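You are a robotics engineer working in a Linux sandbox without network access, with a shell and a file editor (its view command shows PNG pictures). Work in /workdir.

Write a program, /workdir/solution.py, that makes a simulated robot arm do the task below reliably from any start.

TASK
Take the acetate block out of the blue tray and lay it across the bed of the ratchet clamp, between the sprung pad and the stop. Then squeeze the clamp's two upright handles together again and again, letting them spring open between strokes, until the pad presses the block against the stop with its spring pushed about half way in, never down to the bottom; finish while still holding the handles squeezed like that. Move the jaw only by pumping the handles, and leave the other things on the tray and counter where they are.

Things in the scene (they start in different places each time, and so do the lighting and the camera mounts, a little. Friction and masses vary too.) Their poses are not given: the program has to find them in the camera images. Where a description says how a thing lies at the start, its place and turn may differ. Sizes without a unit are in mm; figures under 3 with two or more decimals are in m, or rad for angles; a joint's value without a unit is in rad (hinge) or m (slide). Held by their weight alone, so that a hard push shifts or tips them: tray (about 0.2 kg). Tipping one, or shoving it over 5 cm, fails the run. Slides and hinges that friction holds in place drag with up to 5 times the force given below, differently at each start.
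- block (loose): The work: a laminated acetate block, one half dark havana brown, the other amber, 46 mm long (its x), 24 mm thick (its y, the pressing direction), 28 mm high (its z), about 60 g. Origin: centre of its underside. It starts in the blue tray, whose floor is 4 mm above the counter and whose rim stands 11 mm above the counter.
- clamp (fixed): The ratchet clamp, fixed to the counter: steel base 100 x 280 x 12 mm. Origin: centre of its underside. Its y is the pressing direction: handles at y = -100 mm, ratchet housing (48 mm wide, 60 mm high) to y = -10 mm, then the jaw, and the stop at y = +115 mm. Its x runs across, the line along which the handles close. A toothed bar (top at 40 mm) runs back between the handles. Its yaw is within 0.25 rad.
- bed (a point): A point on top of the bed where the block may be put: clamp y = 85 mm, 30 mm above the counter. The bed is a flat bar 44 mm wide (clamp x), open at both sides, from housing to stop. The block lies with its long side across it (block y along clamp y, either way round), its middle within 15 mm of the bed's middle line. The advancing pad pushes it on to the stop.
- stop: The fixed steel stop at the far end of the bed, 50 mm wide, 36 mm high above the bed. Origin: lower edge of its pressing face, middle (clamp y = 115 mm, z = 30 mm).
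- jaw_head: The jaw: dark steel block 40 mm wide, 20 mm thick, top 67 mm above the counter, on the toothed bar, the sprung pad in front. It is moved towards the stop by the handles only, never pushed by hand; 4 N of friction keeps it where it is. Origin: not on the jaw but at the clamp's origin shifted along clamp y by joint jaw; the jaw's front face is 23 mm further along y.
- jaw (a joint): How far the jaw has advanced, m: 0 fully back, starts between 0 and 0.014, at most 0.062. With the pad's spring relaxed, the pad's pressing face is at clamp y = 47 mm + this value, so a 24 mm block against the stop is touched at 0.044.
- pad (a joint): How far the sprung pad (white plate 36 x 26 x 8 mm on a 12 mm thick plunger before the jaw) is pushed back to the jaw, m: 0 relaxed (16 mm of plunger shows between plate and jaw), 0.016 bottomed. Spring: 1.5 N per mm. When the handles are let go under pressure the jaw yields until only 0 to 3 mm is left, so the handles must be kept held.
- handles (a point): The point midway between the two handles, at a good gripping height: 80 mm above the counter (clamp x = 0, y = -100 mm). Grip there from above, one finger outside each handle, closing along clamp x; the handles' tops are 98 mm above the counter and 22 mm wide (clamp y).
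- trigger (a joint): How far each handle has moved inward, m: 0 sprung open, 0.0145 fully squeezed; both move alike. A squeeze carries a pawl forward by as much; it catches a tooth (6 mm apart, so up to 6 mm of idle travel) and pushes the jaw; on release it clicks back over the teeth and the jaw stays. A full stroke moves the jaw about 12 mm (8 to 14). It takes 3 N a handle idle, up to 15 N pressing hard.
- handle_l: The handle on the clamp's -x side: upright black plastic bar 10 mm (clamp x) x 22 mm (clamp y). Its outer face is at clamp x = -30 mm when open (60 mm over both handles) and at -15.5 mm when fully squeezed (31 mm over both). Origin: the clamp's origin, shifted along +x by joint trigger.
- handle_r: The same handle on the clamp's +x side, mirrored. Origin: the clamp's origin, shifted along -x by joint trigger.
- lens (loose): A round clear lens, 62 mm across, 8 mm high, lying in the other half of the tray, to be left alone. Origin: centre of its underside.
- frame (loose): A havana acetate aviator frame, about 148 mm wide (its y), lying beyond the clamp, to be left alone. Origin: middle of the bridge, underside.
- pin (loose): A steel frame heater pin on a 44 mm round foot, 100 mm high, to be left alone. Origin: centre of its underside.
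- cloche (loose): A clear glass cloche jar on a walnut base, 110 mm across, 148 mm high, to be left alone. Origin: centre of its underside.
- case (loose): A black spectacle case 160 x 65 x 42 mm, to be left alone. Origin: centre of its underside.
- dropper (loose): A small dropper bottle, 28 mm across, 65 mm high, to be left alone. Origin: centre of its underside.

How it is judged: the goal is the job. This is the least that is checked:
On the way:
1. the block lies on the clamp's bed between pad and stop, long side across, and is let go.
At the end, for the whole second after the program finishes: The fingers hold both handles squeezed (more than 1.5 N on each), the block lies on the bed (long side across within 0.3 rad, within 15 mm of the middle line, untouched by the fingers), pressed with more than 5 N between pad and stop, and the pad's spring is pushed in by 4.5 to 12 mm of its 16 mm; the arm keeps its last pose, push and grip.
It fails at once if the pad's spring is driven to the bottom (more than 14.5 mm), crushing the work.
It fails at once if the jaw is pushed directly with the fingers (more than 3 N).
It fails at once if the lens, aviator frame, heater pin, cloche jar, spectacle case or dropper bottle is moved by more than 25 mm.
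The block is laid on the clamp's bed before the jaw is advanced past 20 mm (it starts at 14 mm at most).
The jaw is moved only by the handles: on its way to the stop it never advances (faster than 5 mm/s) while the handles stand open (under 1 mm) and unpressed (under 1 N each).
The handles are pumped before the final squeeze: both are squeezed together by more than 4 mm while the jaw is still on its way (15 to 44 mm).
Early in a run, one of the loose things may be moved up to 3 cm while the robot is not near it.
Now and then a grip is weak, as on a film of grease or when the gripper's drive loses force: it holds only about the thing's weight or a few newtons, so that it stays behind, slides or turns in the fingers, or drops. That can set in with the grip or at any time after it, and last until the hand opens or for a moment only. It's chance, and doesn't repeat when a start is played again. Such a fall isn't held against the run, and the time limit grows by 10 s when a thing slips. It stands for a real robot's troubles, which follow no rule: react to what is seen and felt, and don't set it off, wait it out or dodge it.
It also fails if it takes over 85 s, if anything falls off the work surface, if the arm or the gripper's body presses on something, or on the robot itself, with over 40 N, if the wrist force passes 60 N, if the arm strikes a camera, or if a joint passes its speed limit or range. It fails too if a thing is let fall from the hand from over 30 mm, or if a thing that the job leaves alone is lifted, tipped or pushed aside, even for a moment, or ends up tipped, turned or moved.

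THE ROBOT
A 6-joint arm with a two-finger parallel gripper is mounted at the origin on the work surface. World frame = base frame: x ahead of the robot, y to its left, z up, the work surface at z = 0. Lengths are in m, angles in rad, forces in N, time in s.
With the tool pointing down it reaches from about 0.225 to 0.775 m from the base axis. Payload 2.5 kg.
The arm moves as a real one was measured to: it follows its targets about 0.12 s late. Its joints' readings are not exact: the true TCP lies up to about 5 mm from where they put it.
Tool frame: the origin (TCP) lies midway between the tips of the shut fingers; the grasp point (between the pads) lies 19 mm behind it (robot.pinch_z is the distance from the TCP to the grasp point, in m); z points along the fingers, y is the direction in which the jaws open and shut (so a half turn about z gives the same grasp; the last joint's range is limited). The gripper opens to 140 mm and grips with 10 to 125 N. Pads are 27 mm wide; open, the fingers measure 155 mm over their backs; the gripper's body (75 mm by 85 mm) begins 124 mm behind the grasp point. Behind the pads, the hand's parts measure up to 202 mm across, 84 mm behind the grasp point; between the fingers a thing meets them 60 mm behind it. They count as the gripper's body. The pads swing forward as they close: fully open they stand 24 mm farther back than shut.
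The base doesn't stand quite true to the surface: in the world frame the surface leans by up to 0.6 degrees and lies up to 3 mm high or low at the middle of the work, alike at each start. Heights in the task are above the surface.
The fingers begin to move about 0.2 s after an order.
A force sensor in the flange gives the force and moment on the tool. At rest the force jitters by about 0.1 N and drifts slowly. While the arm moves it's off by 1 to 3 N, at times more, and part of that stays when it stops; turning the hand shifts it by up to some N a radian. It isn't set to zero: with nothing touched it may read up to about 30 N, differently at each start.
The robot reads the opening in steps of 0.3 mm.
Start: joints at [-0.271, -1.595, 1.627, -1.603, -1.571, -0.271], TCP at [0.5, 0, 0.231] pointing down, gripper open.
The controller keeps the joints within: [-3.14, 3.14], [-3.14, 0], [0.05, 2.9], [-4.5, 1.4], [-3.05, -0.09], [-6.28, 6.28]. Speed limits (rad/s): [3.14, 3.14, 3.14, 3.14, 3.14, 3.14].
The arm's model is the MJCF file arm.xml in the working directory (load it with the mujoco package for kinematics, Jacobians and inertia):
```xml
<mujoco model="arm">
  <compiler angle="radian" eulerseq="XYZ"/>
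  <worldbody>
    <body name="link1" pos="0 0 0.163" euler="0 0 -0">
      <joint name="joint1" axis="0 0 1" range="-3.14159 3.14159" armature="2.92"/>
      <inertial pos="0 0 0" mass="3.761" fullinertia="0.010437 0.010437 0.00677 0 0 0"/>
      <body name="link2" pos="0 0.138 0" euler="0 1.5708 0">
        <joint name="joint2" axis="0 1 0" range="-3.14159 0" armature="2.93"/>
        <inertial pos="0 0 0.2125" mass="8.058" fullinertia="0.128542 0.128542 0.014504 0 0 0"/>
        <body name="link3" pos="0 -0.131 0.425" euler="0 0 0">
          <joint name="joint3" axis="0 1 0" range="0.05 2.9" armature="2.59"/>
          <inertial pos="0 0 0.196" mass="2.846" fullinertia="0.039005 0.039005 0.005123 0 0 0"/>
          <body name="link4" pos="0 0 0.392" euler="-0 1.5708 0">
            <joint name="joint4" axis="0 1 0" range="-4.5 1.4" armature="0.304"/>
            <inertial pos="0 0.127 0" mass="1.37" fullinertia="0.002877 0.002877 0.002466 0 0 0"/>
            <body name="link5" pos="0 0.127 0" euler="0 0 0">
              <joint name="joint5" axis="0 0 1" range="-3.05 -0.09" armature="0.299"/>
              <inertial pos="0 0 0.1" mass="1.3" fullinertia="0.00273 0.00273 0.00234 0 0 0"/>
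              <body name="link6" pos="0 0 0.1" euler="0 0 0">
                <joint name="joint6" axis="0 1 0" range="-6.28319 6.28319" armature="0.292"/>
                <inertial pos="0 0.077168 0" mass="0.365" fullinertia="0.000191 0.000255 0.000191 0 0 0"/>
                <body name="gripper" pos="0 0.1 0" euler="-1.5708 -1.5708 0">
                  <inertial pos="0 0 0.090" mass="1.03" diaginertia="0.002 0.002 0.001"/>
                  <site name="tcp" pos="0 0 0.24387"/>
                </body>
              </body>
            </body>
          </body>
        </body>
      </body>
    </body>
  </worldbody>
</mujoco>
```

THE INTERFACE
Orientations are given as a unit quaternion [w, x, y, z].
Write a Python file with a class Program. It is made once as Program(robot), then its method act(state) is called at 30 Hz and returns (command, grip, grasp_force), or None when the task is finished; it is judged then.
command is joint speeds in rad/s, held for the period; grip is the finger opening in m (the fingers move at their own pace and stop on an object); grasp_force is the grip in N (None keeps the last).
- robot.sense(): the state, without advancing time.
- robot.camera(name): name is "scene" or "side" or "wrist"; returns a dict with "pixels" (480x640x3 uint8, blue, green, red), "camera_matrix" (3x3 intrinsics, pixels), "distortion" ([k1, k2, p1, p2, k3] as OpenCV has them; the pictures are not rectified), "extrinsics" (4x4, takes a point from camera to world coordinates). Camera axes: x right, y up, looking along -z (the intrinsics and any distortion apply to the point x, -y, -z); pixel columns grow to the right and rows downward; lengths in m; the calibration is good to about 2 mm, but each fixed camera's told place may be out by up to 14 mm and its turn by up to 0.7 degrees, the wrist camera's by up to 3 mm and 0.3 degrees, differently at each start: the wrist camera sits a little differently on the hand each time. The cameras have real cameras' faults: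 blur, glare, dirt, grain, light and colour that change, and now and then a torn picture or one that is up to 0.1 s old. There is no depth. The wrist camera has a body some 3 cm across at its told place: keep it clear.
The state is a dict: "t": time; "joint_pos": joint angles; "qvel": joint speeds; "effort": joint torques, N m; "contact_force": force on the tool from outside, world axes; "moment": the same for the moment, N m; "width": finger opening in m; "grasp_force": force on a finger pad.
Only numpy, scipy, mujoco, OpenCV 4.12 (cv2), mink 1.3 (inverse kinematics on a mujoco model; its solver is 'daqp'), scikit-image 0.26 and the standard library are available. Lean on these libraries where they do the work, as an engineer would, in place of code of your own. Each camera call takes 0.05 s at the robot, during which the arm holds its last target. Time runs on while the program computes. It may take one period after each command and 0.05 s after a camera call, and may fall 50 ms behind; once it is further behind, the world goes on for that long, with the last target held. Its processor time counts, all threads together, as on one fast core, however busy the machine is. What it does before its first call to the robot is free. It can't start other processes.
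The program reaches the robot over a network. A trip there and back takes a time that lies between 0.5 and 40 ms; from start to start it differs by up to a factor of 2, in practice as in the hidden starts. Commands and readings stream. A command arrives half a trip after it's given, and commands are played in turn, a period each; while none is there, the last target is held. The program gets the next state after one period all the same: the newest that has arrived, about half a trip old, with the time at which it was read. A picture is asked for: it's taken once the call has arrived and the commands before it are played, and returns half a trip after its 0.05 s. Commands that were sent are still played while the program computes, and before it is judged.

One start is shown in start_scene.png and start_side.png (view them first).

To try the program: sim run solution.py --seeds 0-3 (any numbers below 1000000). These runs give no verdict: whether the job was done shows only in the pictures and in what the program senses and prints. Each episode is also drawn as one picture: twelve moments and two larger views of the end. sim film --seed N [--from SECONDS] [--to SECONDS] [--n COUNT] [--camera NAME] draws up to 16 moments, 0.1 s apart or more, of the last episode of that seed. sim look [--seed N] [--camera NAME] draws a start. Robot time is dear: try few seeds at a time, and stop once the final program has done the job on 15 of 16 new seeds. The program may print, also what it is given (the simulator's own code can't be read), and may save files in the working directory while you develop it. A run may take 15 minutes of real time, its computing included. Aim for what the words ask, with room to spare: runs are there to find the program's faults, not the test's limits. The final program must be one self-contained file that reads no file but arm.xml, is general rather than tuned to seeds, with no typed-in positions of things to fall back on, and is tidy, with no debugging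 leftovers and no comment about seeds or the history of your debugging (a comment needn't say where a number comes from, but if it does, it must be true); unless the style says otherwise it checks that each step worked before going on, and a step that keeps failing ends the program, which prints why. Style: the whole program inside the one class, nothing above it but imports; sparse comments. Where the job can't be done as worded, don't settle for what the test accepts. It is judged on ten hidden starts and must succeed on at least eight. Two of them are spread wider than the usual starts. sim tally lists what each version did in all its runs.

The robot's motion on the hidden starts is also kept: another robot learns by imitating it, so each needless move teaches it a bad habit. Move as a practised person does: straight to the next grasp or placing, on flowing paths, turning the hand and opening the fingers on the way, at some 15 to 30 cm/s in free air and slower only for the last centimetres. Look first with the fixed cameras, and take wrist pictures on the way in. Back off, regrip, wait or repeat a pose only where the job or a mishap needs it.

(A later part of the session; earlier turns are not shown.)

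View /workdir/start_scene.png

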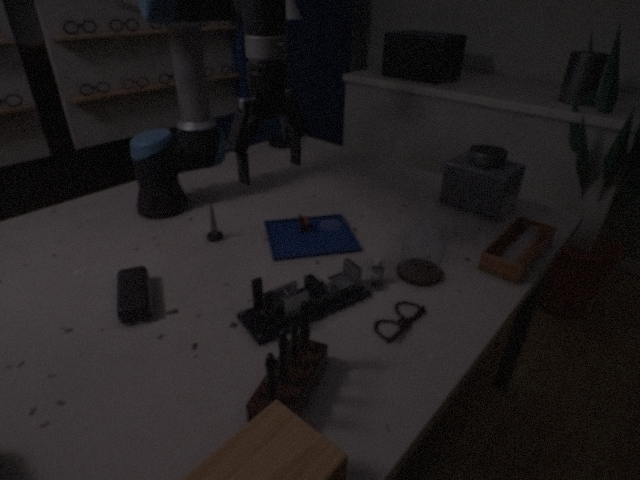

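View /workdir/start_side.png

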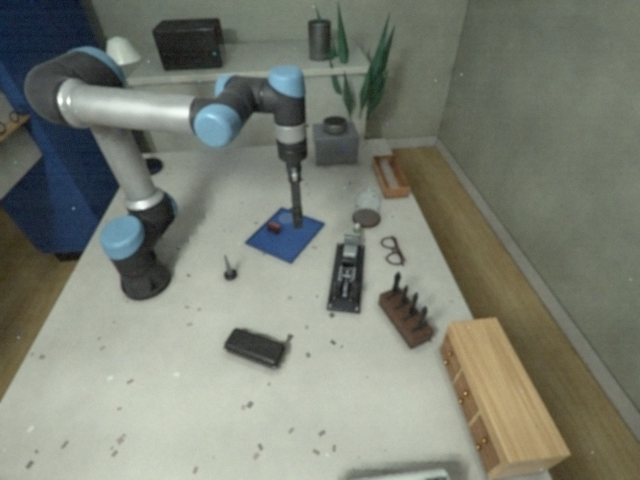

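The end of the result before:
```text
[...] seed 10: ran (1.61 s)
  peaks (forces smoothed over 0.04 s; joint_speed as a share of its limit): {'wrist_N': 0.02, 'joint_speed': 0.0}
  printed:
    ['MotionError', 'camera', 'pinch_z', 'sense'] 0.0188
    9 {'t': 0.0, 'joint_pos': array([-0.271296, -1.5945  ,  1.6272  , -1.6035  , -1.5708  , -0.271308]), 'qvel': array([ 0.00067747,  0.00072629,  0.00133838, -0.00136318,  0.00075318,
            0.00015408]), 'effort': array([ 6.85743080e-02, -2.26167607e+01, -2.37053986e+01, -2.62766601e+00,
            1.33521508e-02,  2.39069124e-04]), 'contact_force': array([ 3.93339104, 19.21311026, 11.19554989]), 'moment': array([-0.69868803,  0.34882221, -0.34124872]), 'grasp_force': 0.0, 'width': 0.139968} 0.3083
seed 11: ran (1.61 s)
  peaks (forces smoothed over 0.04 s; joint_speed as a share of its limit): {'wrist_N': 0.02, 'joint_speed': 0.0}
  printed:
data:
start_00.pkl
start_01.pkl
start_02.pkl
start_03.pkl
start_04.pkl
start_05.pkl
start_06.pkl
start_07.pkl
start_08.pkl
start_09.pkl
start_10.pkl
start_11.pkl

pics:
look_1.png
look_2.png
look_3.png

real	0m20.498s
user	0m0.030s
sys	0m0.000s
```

```bash
cd /workdir; cat > dev/v1.py <<'E'
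import numpy as np,pickle,glob,cv2,mujoco
np.set_printoptions(precision=4,suppress=True,linewidth=160)
m=mujoco.MjModel.from_xml_path('arm.xml');dd=mujoco.MjData(m)
ims={'scene':[],'side':[],'wrist':[]};top={'scene':[],'side':[]}
def proj(c,P):
    T=np.linalg.inv(c['extrinsics']);p=(P@T[:3,:3].T+T[:3,3])*[1,-1,-1]
    return cv2.projectPoints(p.reshape(-1,1,3),np.zeros(3),np.zeros(3),np.array(c['camera_matrix']),np.array(c['distortion']))[0].reshape(-1,2)
X,Y=np.meshgrid(np.arange(0.25,0.95,.002),np.arange(0.5,-0.45,-.002))
for i,f in enumerate(sorted(glob.glob('data/start_*.pkl'))):
    d=pickle.load(open(f,'rb'))
    dd.qpos[:]=d['st']['joint_pos'];mujoco.mj_forward(m,dd)
    T=np.eye(4);T[:3,:3]=dd.site_xmat[0].reshape(3,3);T[:3,3]=dd.site_xpos[0]
    if i<2:
        print(T)
        for n in ims:
            c=d[n][0];print(n,c.keys(),c['camera_matrix'],c['distortion'],c['extrinsics'],sep='\n')
    print((np.linalg.inv(T)@d['wrist'][0]['extrinsics'])[:3].ravel())
    for n in ims:
        im=d[n][0]['pixels'];ims[n].append(im)
        if n in top:
            uv=proj(d[n][0],np.c_[X.ravel(),Y.ravel(),0*X.ravel()]).reshape(*X.shape,2).astype('f4')
            t=cv2.remap(im,uv[...,0],uv[...,1],cv2.INTER_LINEAR).astype('f4')
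            top[n].append(np.clip(t*150/np.median(t),0,255).astype('u1'))
cv2.imwrite('pics/w.png',np.vstack([np.hstack(ims['wrist'][i:i+3]) for i in range(0,12,3)]))
for n in top: cv2.imwrite(f'pics/top_{n}.png',np.vstack([np.hstack(top[n][i:i+4]) for i in range(0,12,4)]))
E
python dev/v1.py
```

View /workdir/pics/top_side.png

View /workdir/pics/top_scene.png

View /workdir/pics/w.png

```text
[[ 1.      0.     -0.      0.5   ]
 [ 0.     -1.     -0.      0.    ]
 [-0.      0.     -1.      0.2312]
 [ 0.      0.      0.      1.    ]]
scene
dict_keys(['pixels', 'camera_matrix', 'distortion', 'extrinsics'])
[[429.8   0.  320.5]
 [  0.  429.6 239.9]
 [  0.    0.    1. ]]
[-0.028   0.0185  0.      0.      0.    ]
[[ 0.7657 -0.3279  0.5533  1.1238]
 [ 0.6428  0.4175 -0.6422 -0.5604]
 [-0.0205  0.8474  0.5305  0.5842]
 [ 0.      0.      0.      1.    ]]
side
dict_keys(['pixels', 'camera_matrix', 'distortion', 'extrinsics'])
[[346.9867   0.     322.06  ]
 [  0.     346.9867 235.42  ]
 [  0.       0.       1.    ]]
[0. 0. 0. 0. 0.]
[[ 0.9936  0.0676 -0.0907  0.4973]
 [-0.1123  0.6876 -0.7173 -0.7546]
 [ 0.0139  0.7229  0.6908  0.8641]
 [ 0.      0.      0.      1.    ]]
wrist
dict_keys(['pixels', 'camera_matrix', 'distortion', 'extrinsics'])
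[[451.28   0.   325.3 ]
 [  0.   451.28 244.95]
 [  0.     0.     1.  ]]
[0.1177 0.     0.     0.     0.    ]
[[-0.0005  0.9725  0.233   0.5782]
 [-1.     -0.0005 -0.0005  0.0019]
 [-0.0004 -0.233   0.9725  0.4558]
 [ 0.      0.      0.      1.    ]]
[-0.0006  0.9725  0.233   0.0781  1.      0.0005  0.0005 -0.0019  0.0004  0.233  -0.9725 -0.2246]
[[ 1.      0.     -0.      0.5   ]
 [ 0.     -1.     -0.      0.    ]
 [-0.      0.     -1.      0.2312]
 [ 0.      0.      0.      1.    ]]
scene
dict_keys(['pixels', 'camera_matrix', 'distortion', 'extrinsics'])
[[429.8   0.  320.5]
 [  0.  429.6 239.9]
 [  0.    0.    1. ]]
[-0.028   0.0185  0.      0.      0.    ]
[[ 0.7792 -0.3184  0.5398  1.1133]
 [ 0.6267  0.3848 -0.6776 -0.5922]
 [ 0.0081  0.8663  0.4994  0.5604]
 [ 0.      0.      0.      1.    ]]
side
dict_keys(['pixels', 'camera_matrix', 'distortion', 'extrinsics'])
[[346.9867   0.     322.06  ]
 [  0.     346.9867 235.42  ]
 [  0.       0.       1.    ]]
[0. 0. 0. 0. 0.]
[[ 0.9922  0.101  -0.0733  0.4988]
 [-0.1223  0.6698 -0.7324 -0.7635]
 [-0.0248  0.7356  0.6769  0.841 ]
 [ 0.      0.      0.      1.    ]]
wrist
dict_keys(['pixels', 'camera_matrix', 'distortion', 'extrinsics'])
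[[451.28   0.   325.3 ]
 [  0.   451.28 244.95]
 [  0.     0.     1.  ]]
[0.1177 0.     0.     0.     0.    ]
[[-0.0005  0.9725  0.233   0.5782]
 [-1.     -0.0005 -0.0005  0.0019]
 [-0.0004 -0.233   0.9725  0.4558]
 [ 0.      0.      0.      1.    ]]
[-0.0006  0.9725  0.233   0.0781  1.      0.0005  0.0005 -0.0019  0.0004  0.233  -0.9725 -0.2246]
[-0.0006  0.9725  0.233   0.0781  1.      0.0005  0.0005 -0.0019  0.0004  0.233  -0.9725 -0.2246]
[-0.0006  0.9725  0.233   0.0781  1.      0.0005  0.0005 -0.0019  0.0004  0.233  -0.9725 -0.2246]
[-0.0006  0.9725  0.233   0.0781  1.      0.0005  0.0005 -0.0019  0.0004  0.233  -0.9725 -0.2246]
[-0.0006  0.9725  0.233   0.0781  1.      0.0005  0.0005 -0.0019  0.0004  0.233  -0.9725 -0.2246]
[-0.0005  0.9725  0.233   0.0781  1.      0.0004  0.0005 -0.0019  0.0004  0.233  -0.9725 -0.2246]
[-0.0006  0.9725  0.233   0.0781  1.      0.0005  0.0005 -0.0019  0.0004  0.233  -0.9725 -0.2246]
[-0.0006  0.9725  0.233   0.0781  1.      0.0005  0.0005 -0.0019  0.0004  0.233  -0.9725 -0.2246]
[-0.0006  0.9725  0.233   0.0781  1.      0.0005  0.0005 -0.0019  0.0004  0.233  -0.9725 -0.2246]
[-0.0006  0.9725  0.233   0.0781  1.      0.0005  0.0005 -0.0019  0.0004  0.233  -0.9725 -0.2246]
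[-0.0006  0.9725  0.233   0.0781  1.      0.0005  0.0005 -0.0019  0.0004  0.233  -0.9725 -0.2246]
```

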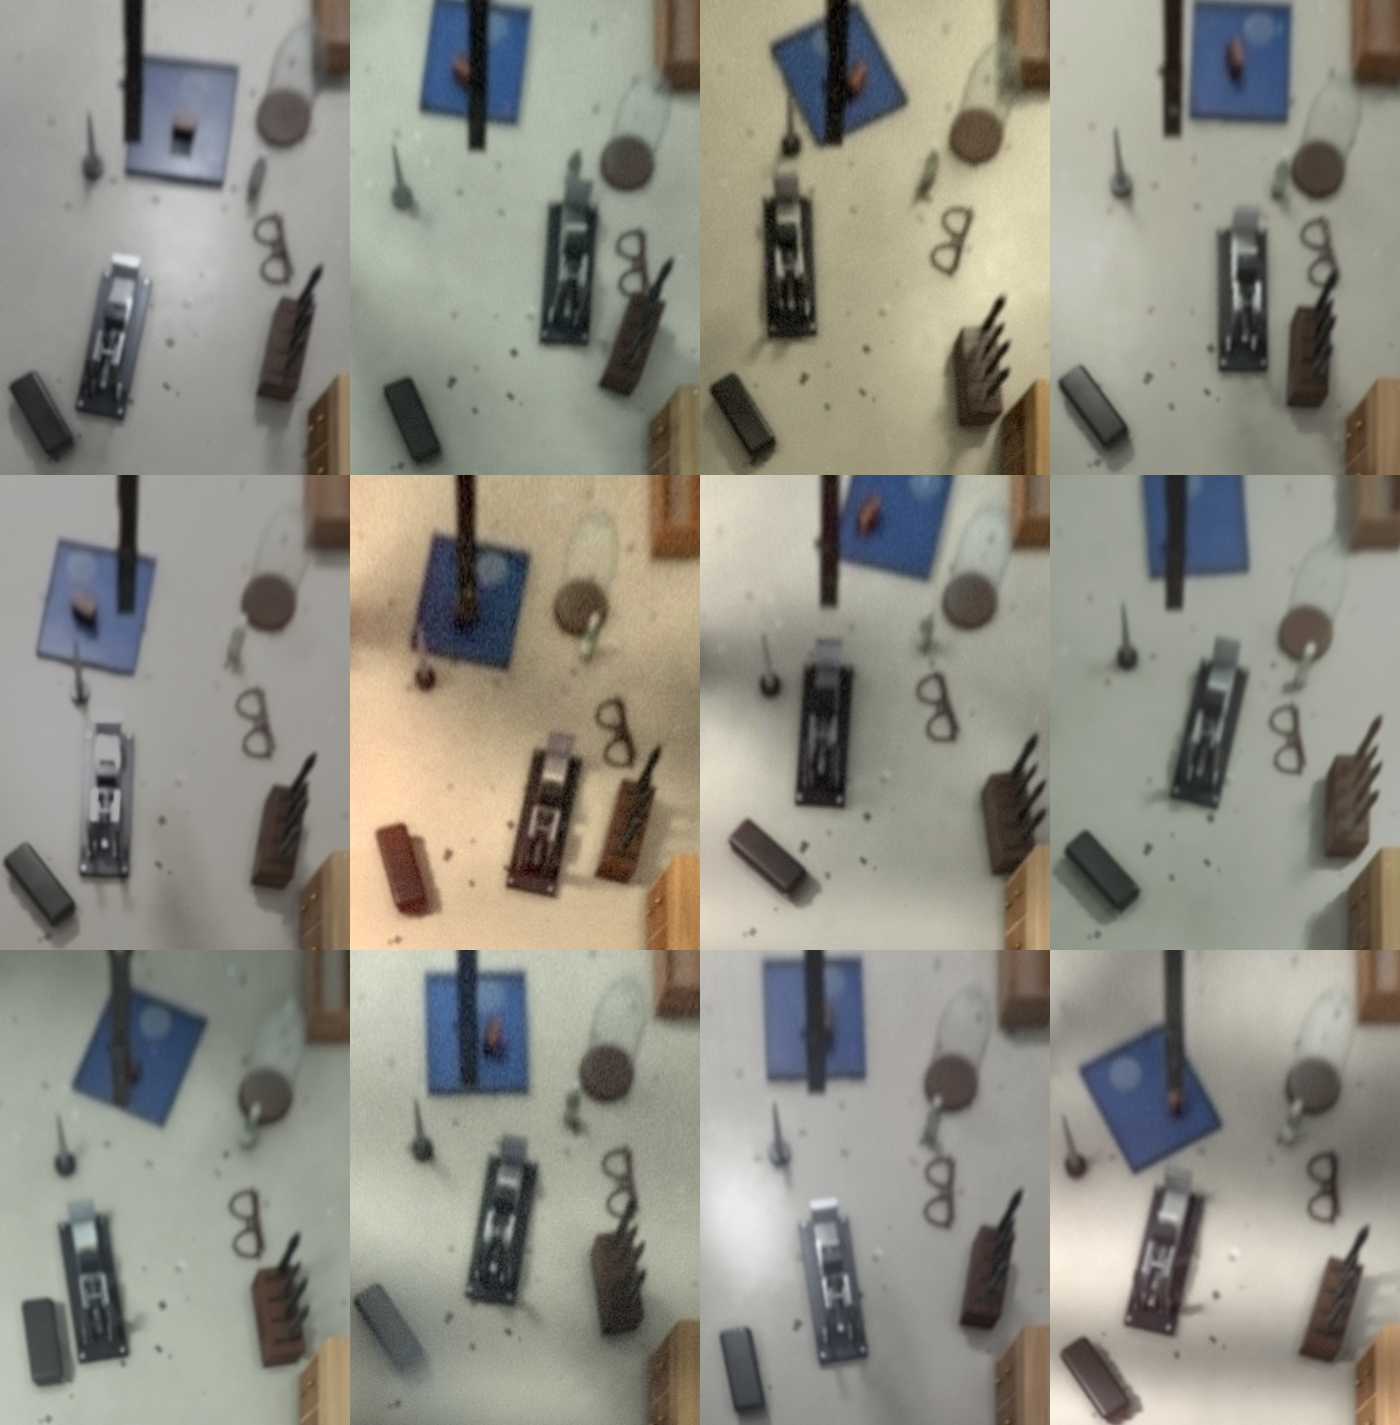

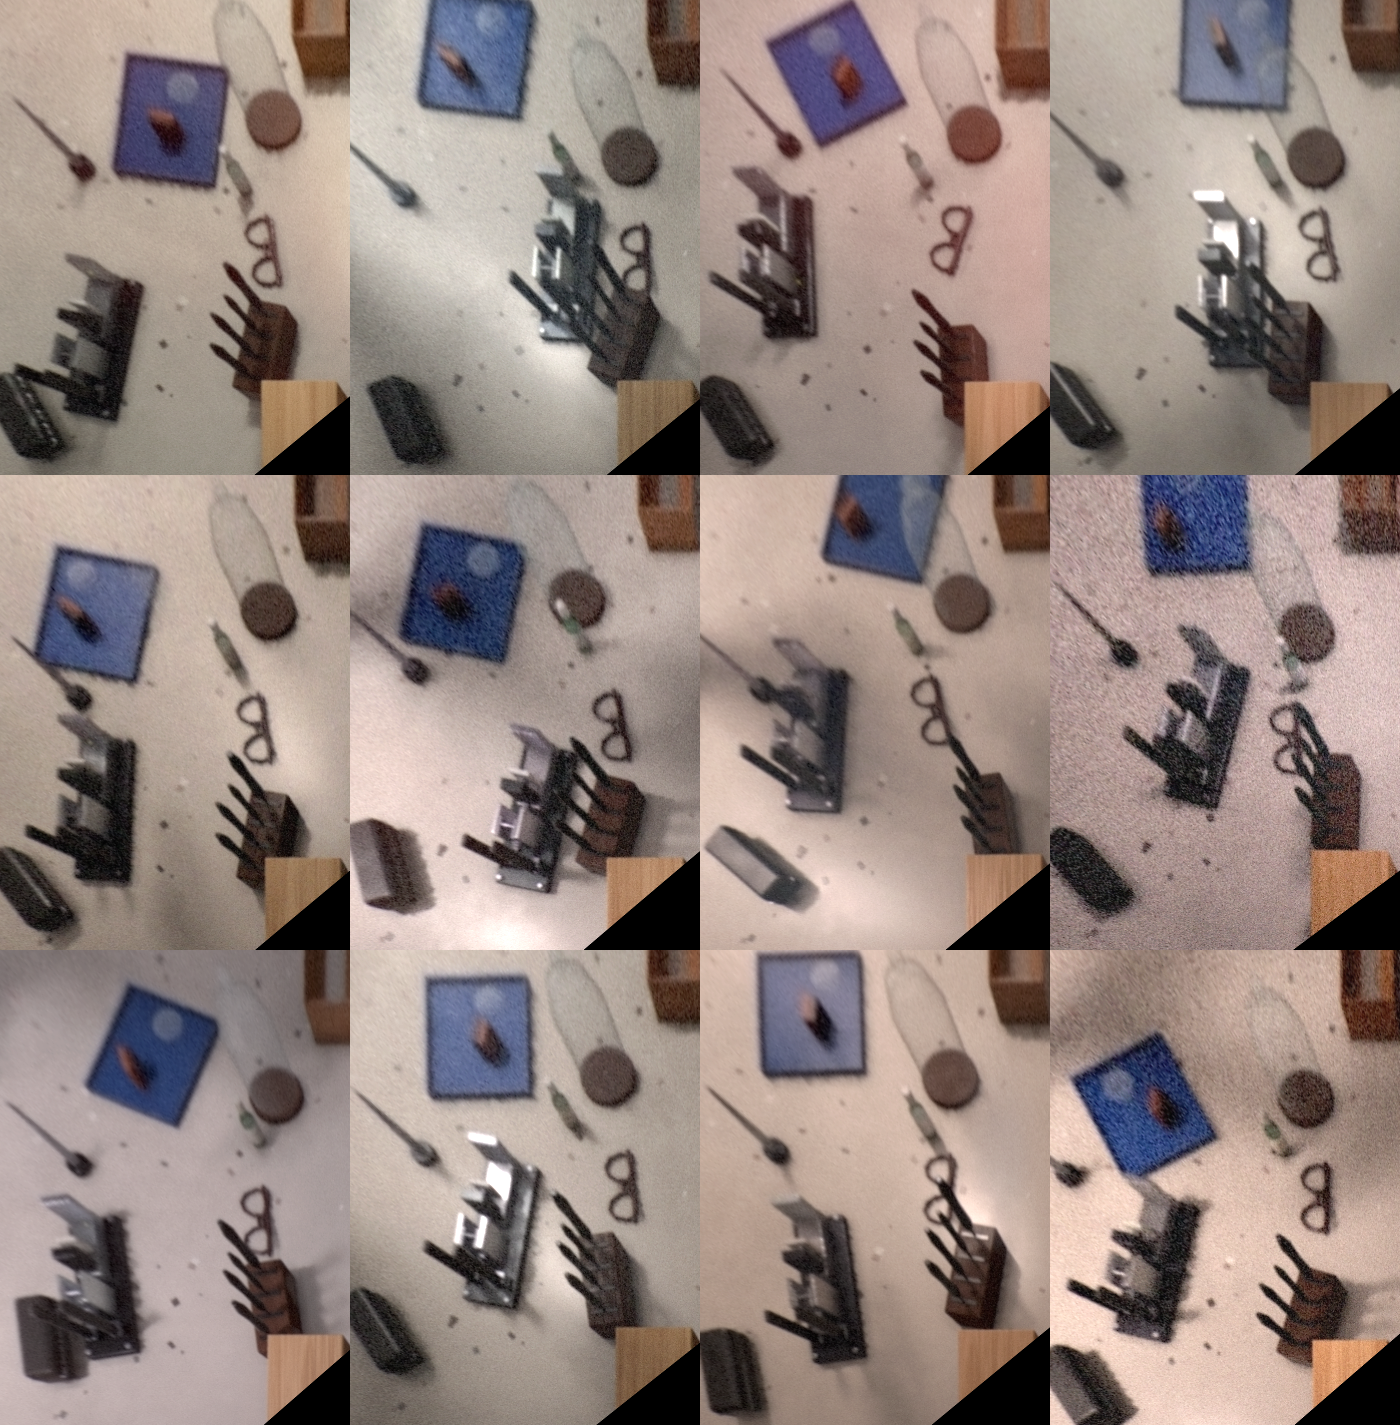

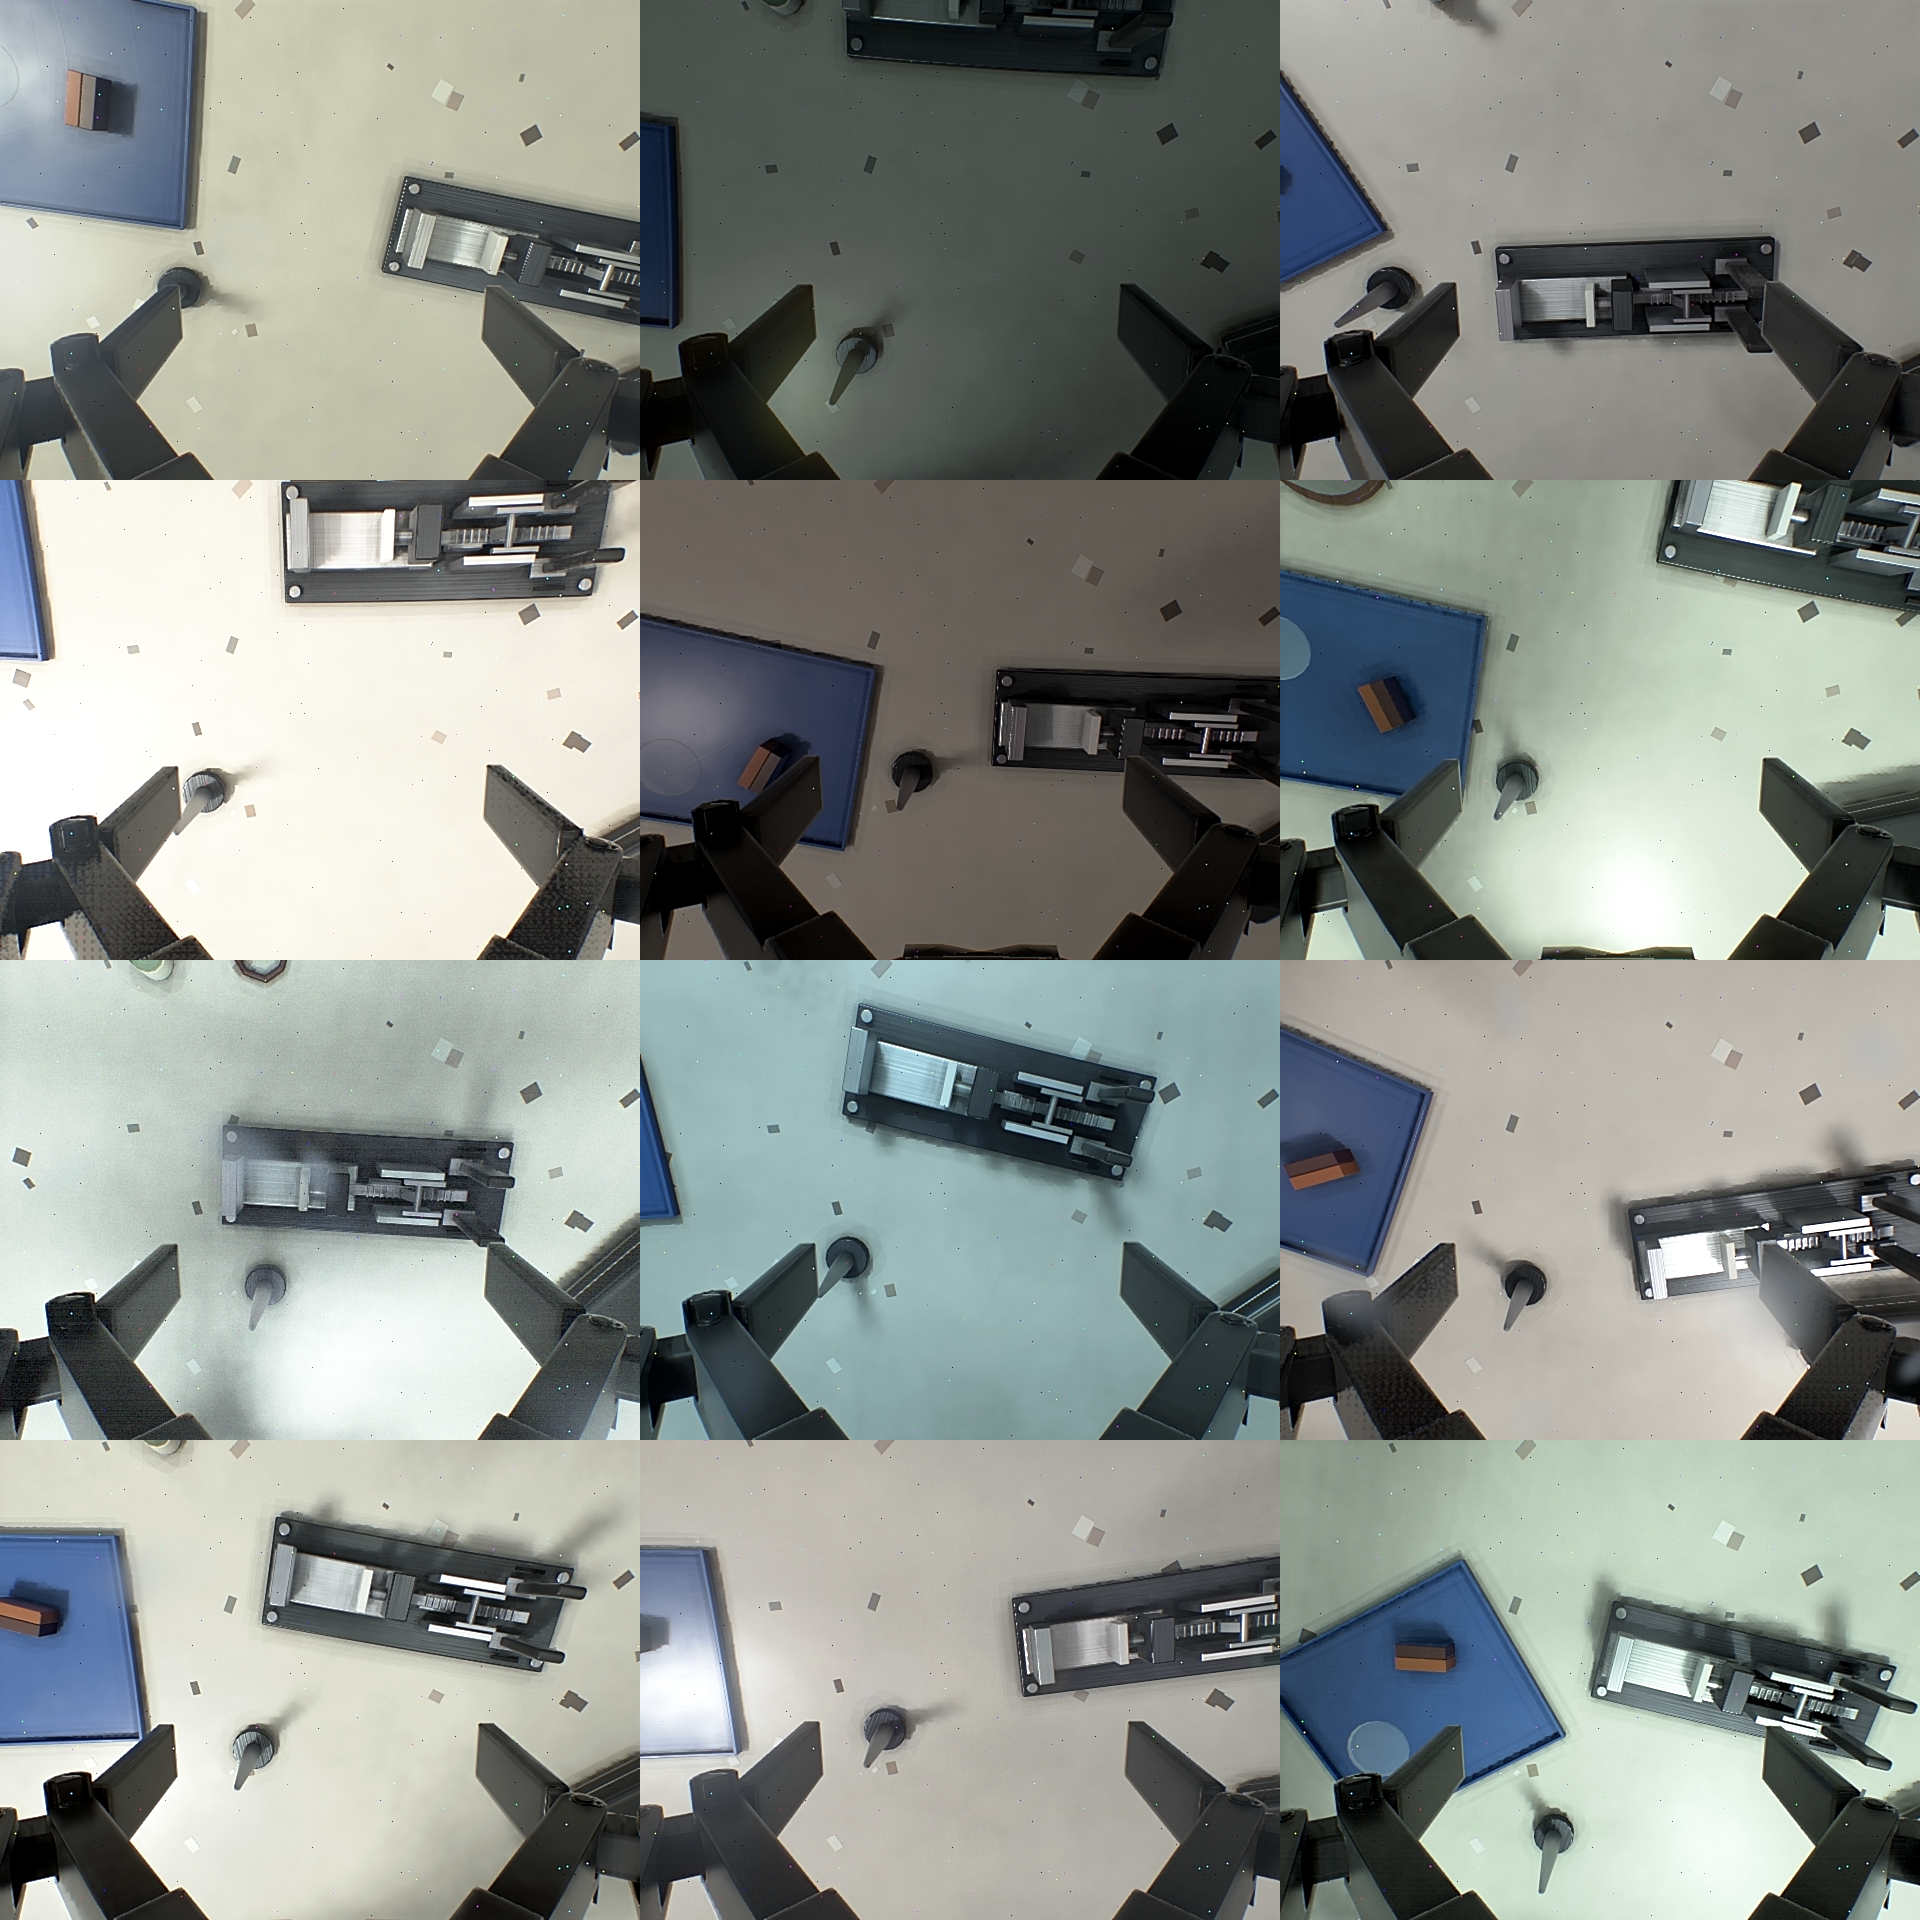

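```bash
cd /workdir; cat > dev/v2.py <<'E'
import numpy as np,pickle,glob,cv2
o=[]
for i,(x,y) in [(7,(190,30)),(9,(250,60)),(2,(200,190)),(11,(300,140))]:
    d=pickle.load(open(f'data/start_{i:02d}.pkl','rb'))
    im=(d['wrist'][0]['pixels'].astype('f4')+d['wrist'][1]['pixels'])/2
    c=im[y:y+200,x:x+340];c=(c/np.percentile(c,99))**.6*255
    o.append(cv2.resize(np.clip(c,0,255).astype('u1'),None,fx=3,fy=3,interpolation=cv2.INTER_CUBIC))
cv2.imwrite('pics/z.png',np.vstack([np.hstack(o[:2]),np.hstack(o[2:])]))
E
python dev/v2.py
```

View /workdir/pics/z.png

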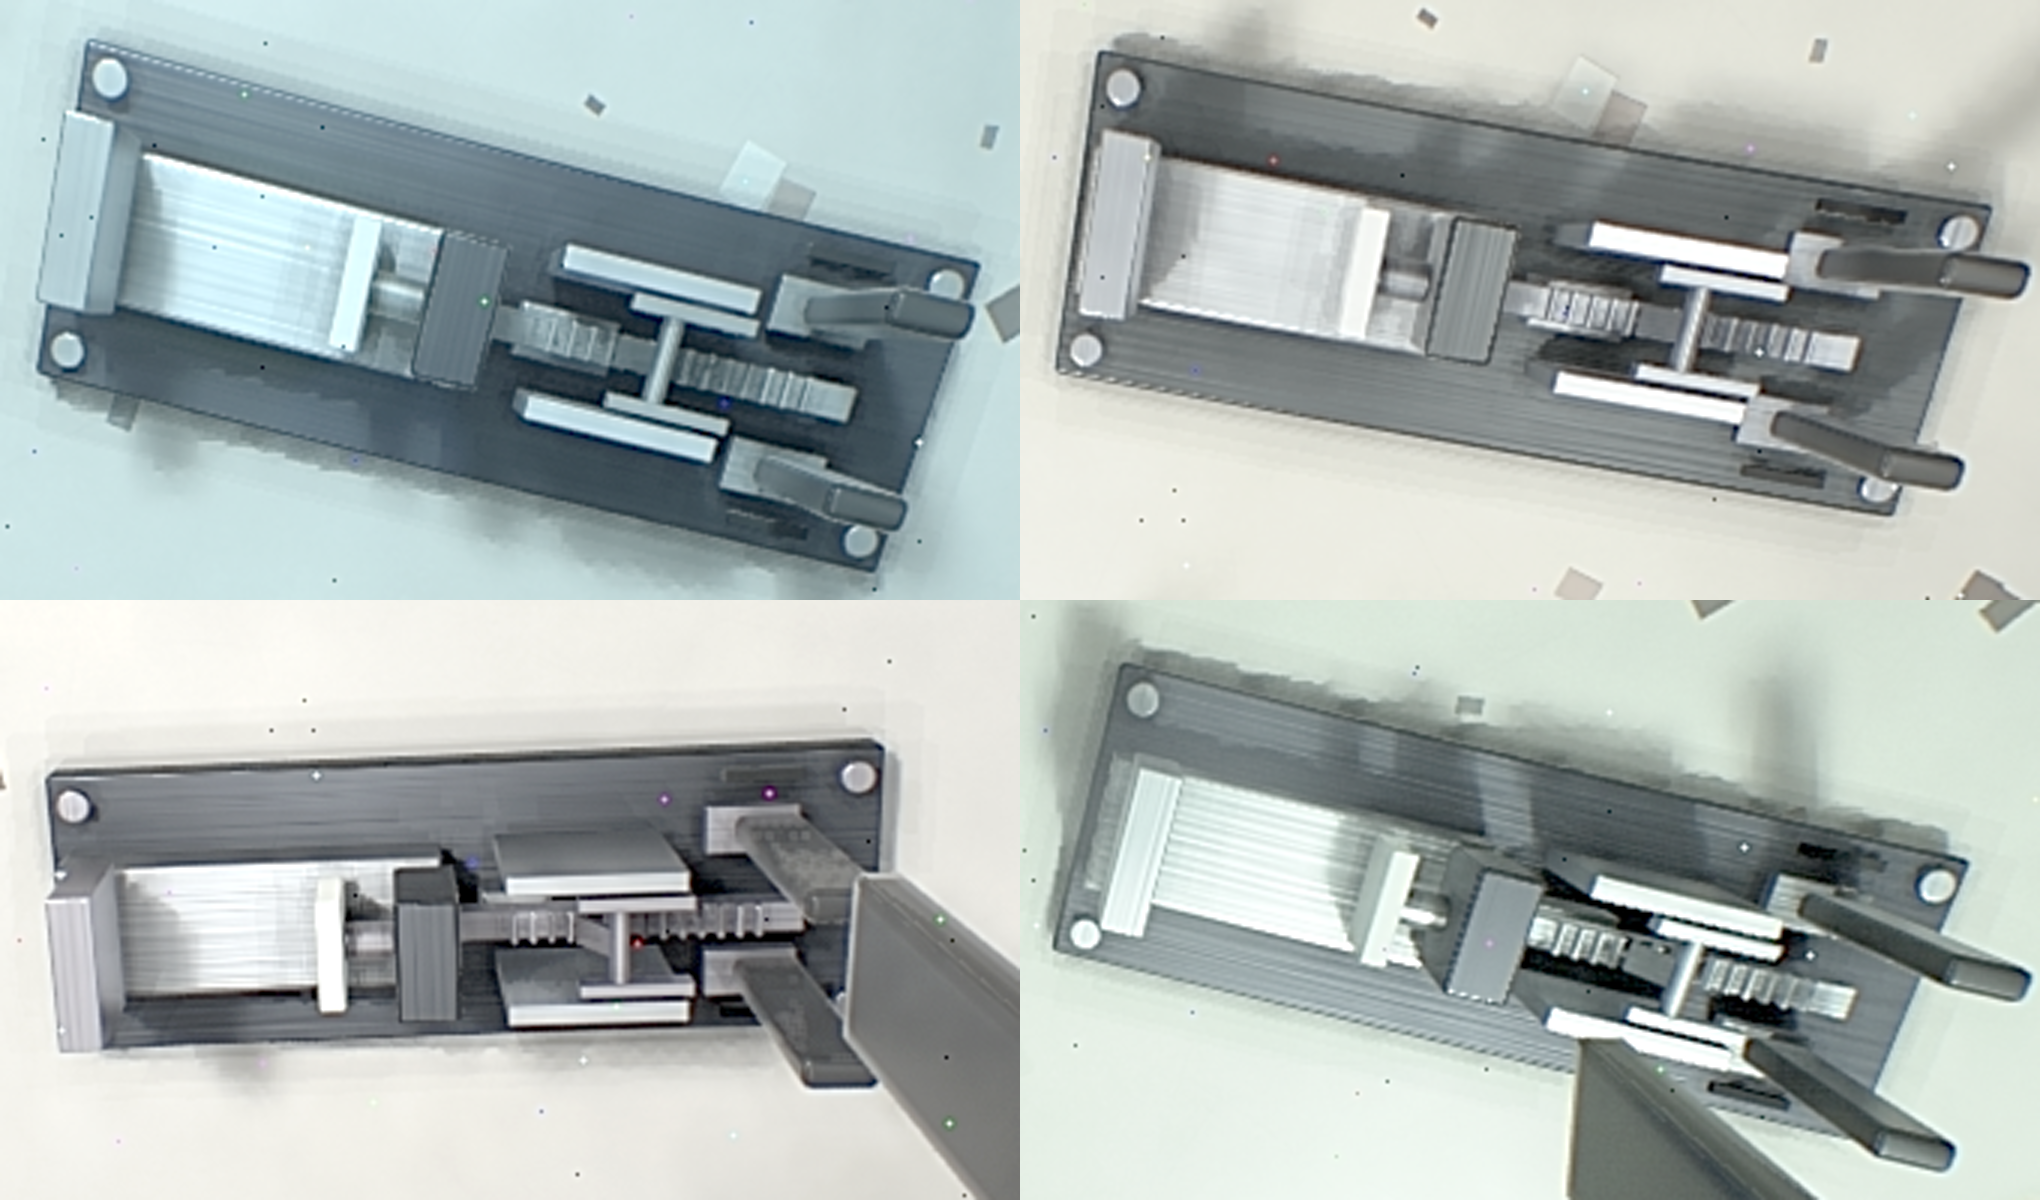

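```bash
cd /workdir; cat > dev/lib.py <<'E'
import numpy as np,pickle,glob,cv2,time
from scipy.optimize import least_squares
np.set_printoptions(precision=4,suppress=True,linewidth=160)
def view(c):
    K=np.array(c['camera_matrix']);im=cv2.undistort(c['pixels'],K,np.array(c['distortion']))
    E=np.array(c['extrinsics']);P=K@np.diag([1,-1,-1])@np.linalg.inv(E)[:3]
    return dict(im=im,P=P,eye=E[:3,3])
def proj(v,X):
    h=X@v['P'][:,:3].T+v['P'][:,3];return h[...,:2]/h[...,2:]
def Rz(a):
    c,s=np.cos(a),np.sin(a);return np.array([[c,-s,0],[s,c,0],[0,0,1]])
def rect(v,pose,z,x0,y0,w,h,step,im=None):
    R=Rz(pose[3]);A=np.zeros((4,3));A[:3,0]=R[:,0]*step;A[:3,1]=R[:,1]*step;A[:3,2]=pose[:3]+R@[x0,y0,z];A[3,2]=1
    return cv2.warpPerspective(v['im'] if im is None else im,v['P']@A,(w,h),flags=cv2.INTER_LINEAR|cv2.WARP_INVERSE_MAP)
E
cat > dev/v3.py <<'E'
from lib import *
outs=[]
for i,f in enumerate(sorted(glob.glob('data/start_*.pkl'))):
    d=pickle.load(open(f,'rb'));v=view(d['side'][0]);s=.004
    t0=time.time()
    top=rect(v,np.zeros(4),.012,.15,-.6,200,300,s).astype('f4')
    g=np.log(top.max(2)+4);bg=cv2.GaussianBlur(cv2.morphologyEx(g,cv2.MORPH_CLOSE,np.ones((45,45))),(0,0),6)
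    dark=np.clip((bg-g-.1)/.6,0,1)
    best=[]
    for a in np.arange(-.45,.46,.03):
        Y,X=np.mgrid[-48:49,-36:37]*s;x=X*np.cos(a)+Y*np.sin(a);y=-X*np.sin(a)+Y*np.cos(a)
        ins=(abs(x)<.05)&(abs(y)<.14);core=(abs(x)<.028)&(y>-.115)
        out=(abs(x)<.07)&(abs(y)<.16)&~ins&~((abs(x)<.04)&(y>0))
        ins&=~core
        k=(ins/ins.sum()-out/out.sum()).astype('f4');r=cv2.filter2D(dark,-1,k)
        _,m,_,l=cv2.minMaxLoc(r);r2=r.copy();cv2.circle(r2,l,20,0,-1);best.append((m,.15+l[0]*s,-.6+l[1]*s,a,r2.max()))
    b=max(best);pose=np.array([b[1],b[2],0,b[3]]);t1=time.time()-t0
    w=view(d['wrist'][0]);G=cv2.GaussianBlur(np.log(w['im'].astype('f4').mean(2)+8),(0,0),.8)
    C=np.array([[-.05,-.14],[.05,-.14],[.05,.14],[-.05,.14]]);p=pose.copy()
    for R in (25,10,4,3):
        X=[];D=[]
        for j in range(4):
            a,c=C[j],C[(j+1)%4];n=np.array([c[1]-a[1],a[0]-c[0],0]);e=Rz(p[3]).T@(w['eye']-p[:3])
            z=0 if n[:2]@(e[:2]-a)>0 else .012
            for t in np.linspace(.05,.95,30): X.append([*(a+t*(c-a)),z]);D.append(n)
        X=np.array(X);D=np.array(D);W=lambda p,X:proj(w,X@Rz(p[3]).T+p[:3])
        u=W(p,X);tn=W(p,X+np.cross(D,[0,0,1])*.01)-u;n=tn[:,::-1]*[1,-1];n/=np.linalg.norm(n,axis=1)[:,None];n*=np.sign(((W(p,X+D*.01)-u)*n).sum(1))[:,None]
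        o=np.arange(-R,R+.1,.25);S=(u[:,None]+o[None,:,None]*n[:,None]).astype('f4')
        pr=np.gradient(cv2.remap(G,S[...,0],S[...,1],cv2.INTER_CUBIC,borderMode=cv2.BORDER_REPLICATE),axis=1)
        k=pr.argmax(1);ok=(pr.max(1)>.02)&(u>5).all(1)&(u<[635,475]).all(1);tg=u+o[k][:,None]*n
        p=least_squares(lambda q:np.r_[(((W(q,X)-tg)*n).sum(1))[ok],q[2]/.003],p,loss='cauchy',f_scale=R/6,x_scale=[1,1,1,10]).x
    print(i,np.array(b),p,p-pose,ok.sum(),round(t1,3))
    if i in(7,9,2):
        for z in (.03,.04,.06,.066):
            o=rect(w,p,z,-.06,-.15,480,1200,.00025);o=cv2.transpose(o);o=np.clip((o/np.percentile(o,99))**.6*255,0,255).astype('u1')[100:380].copy()
            for y in range(-140,150,10):
                cv2.line(o,((y+150)*4,0),((y+150)*4,12),(0,0,255));cv2.putText(o,str(y),((y+150)*4-12,24),0,.33,(0,0,255))
            for x in range(-30,40,10): cv2.line(o,(0,(x+60)*4-100),(15,(x+60)*4-100),(0,0,255))
            cv2.putText(o,f'{i} z={z}',(20,270),0,.5,(0,255,0));outs.append(o)
cv2.imwrite('pics/z.png',np.hstack([np.vstack(outs[4:8]),np.vstack(outs[0:4])]))
E
PYTHONPATH=dev python dev/v3.py
```

View /workdir/pics/z.png

```text
Traceback (most recent call last):
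  File "/workdir/dev/v3.py", line 1, in <module>
    from lib import *
  File "/workdir/dev/lib.py", line 1, in <module>
    import numpy as np,pickle,glob,cv2,time
ModuleNotFoundError: No module named 'cv2'
```

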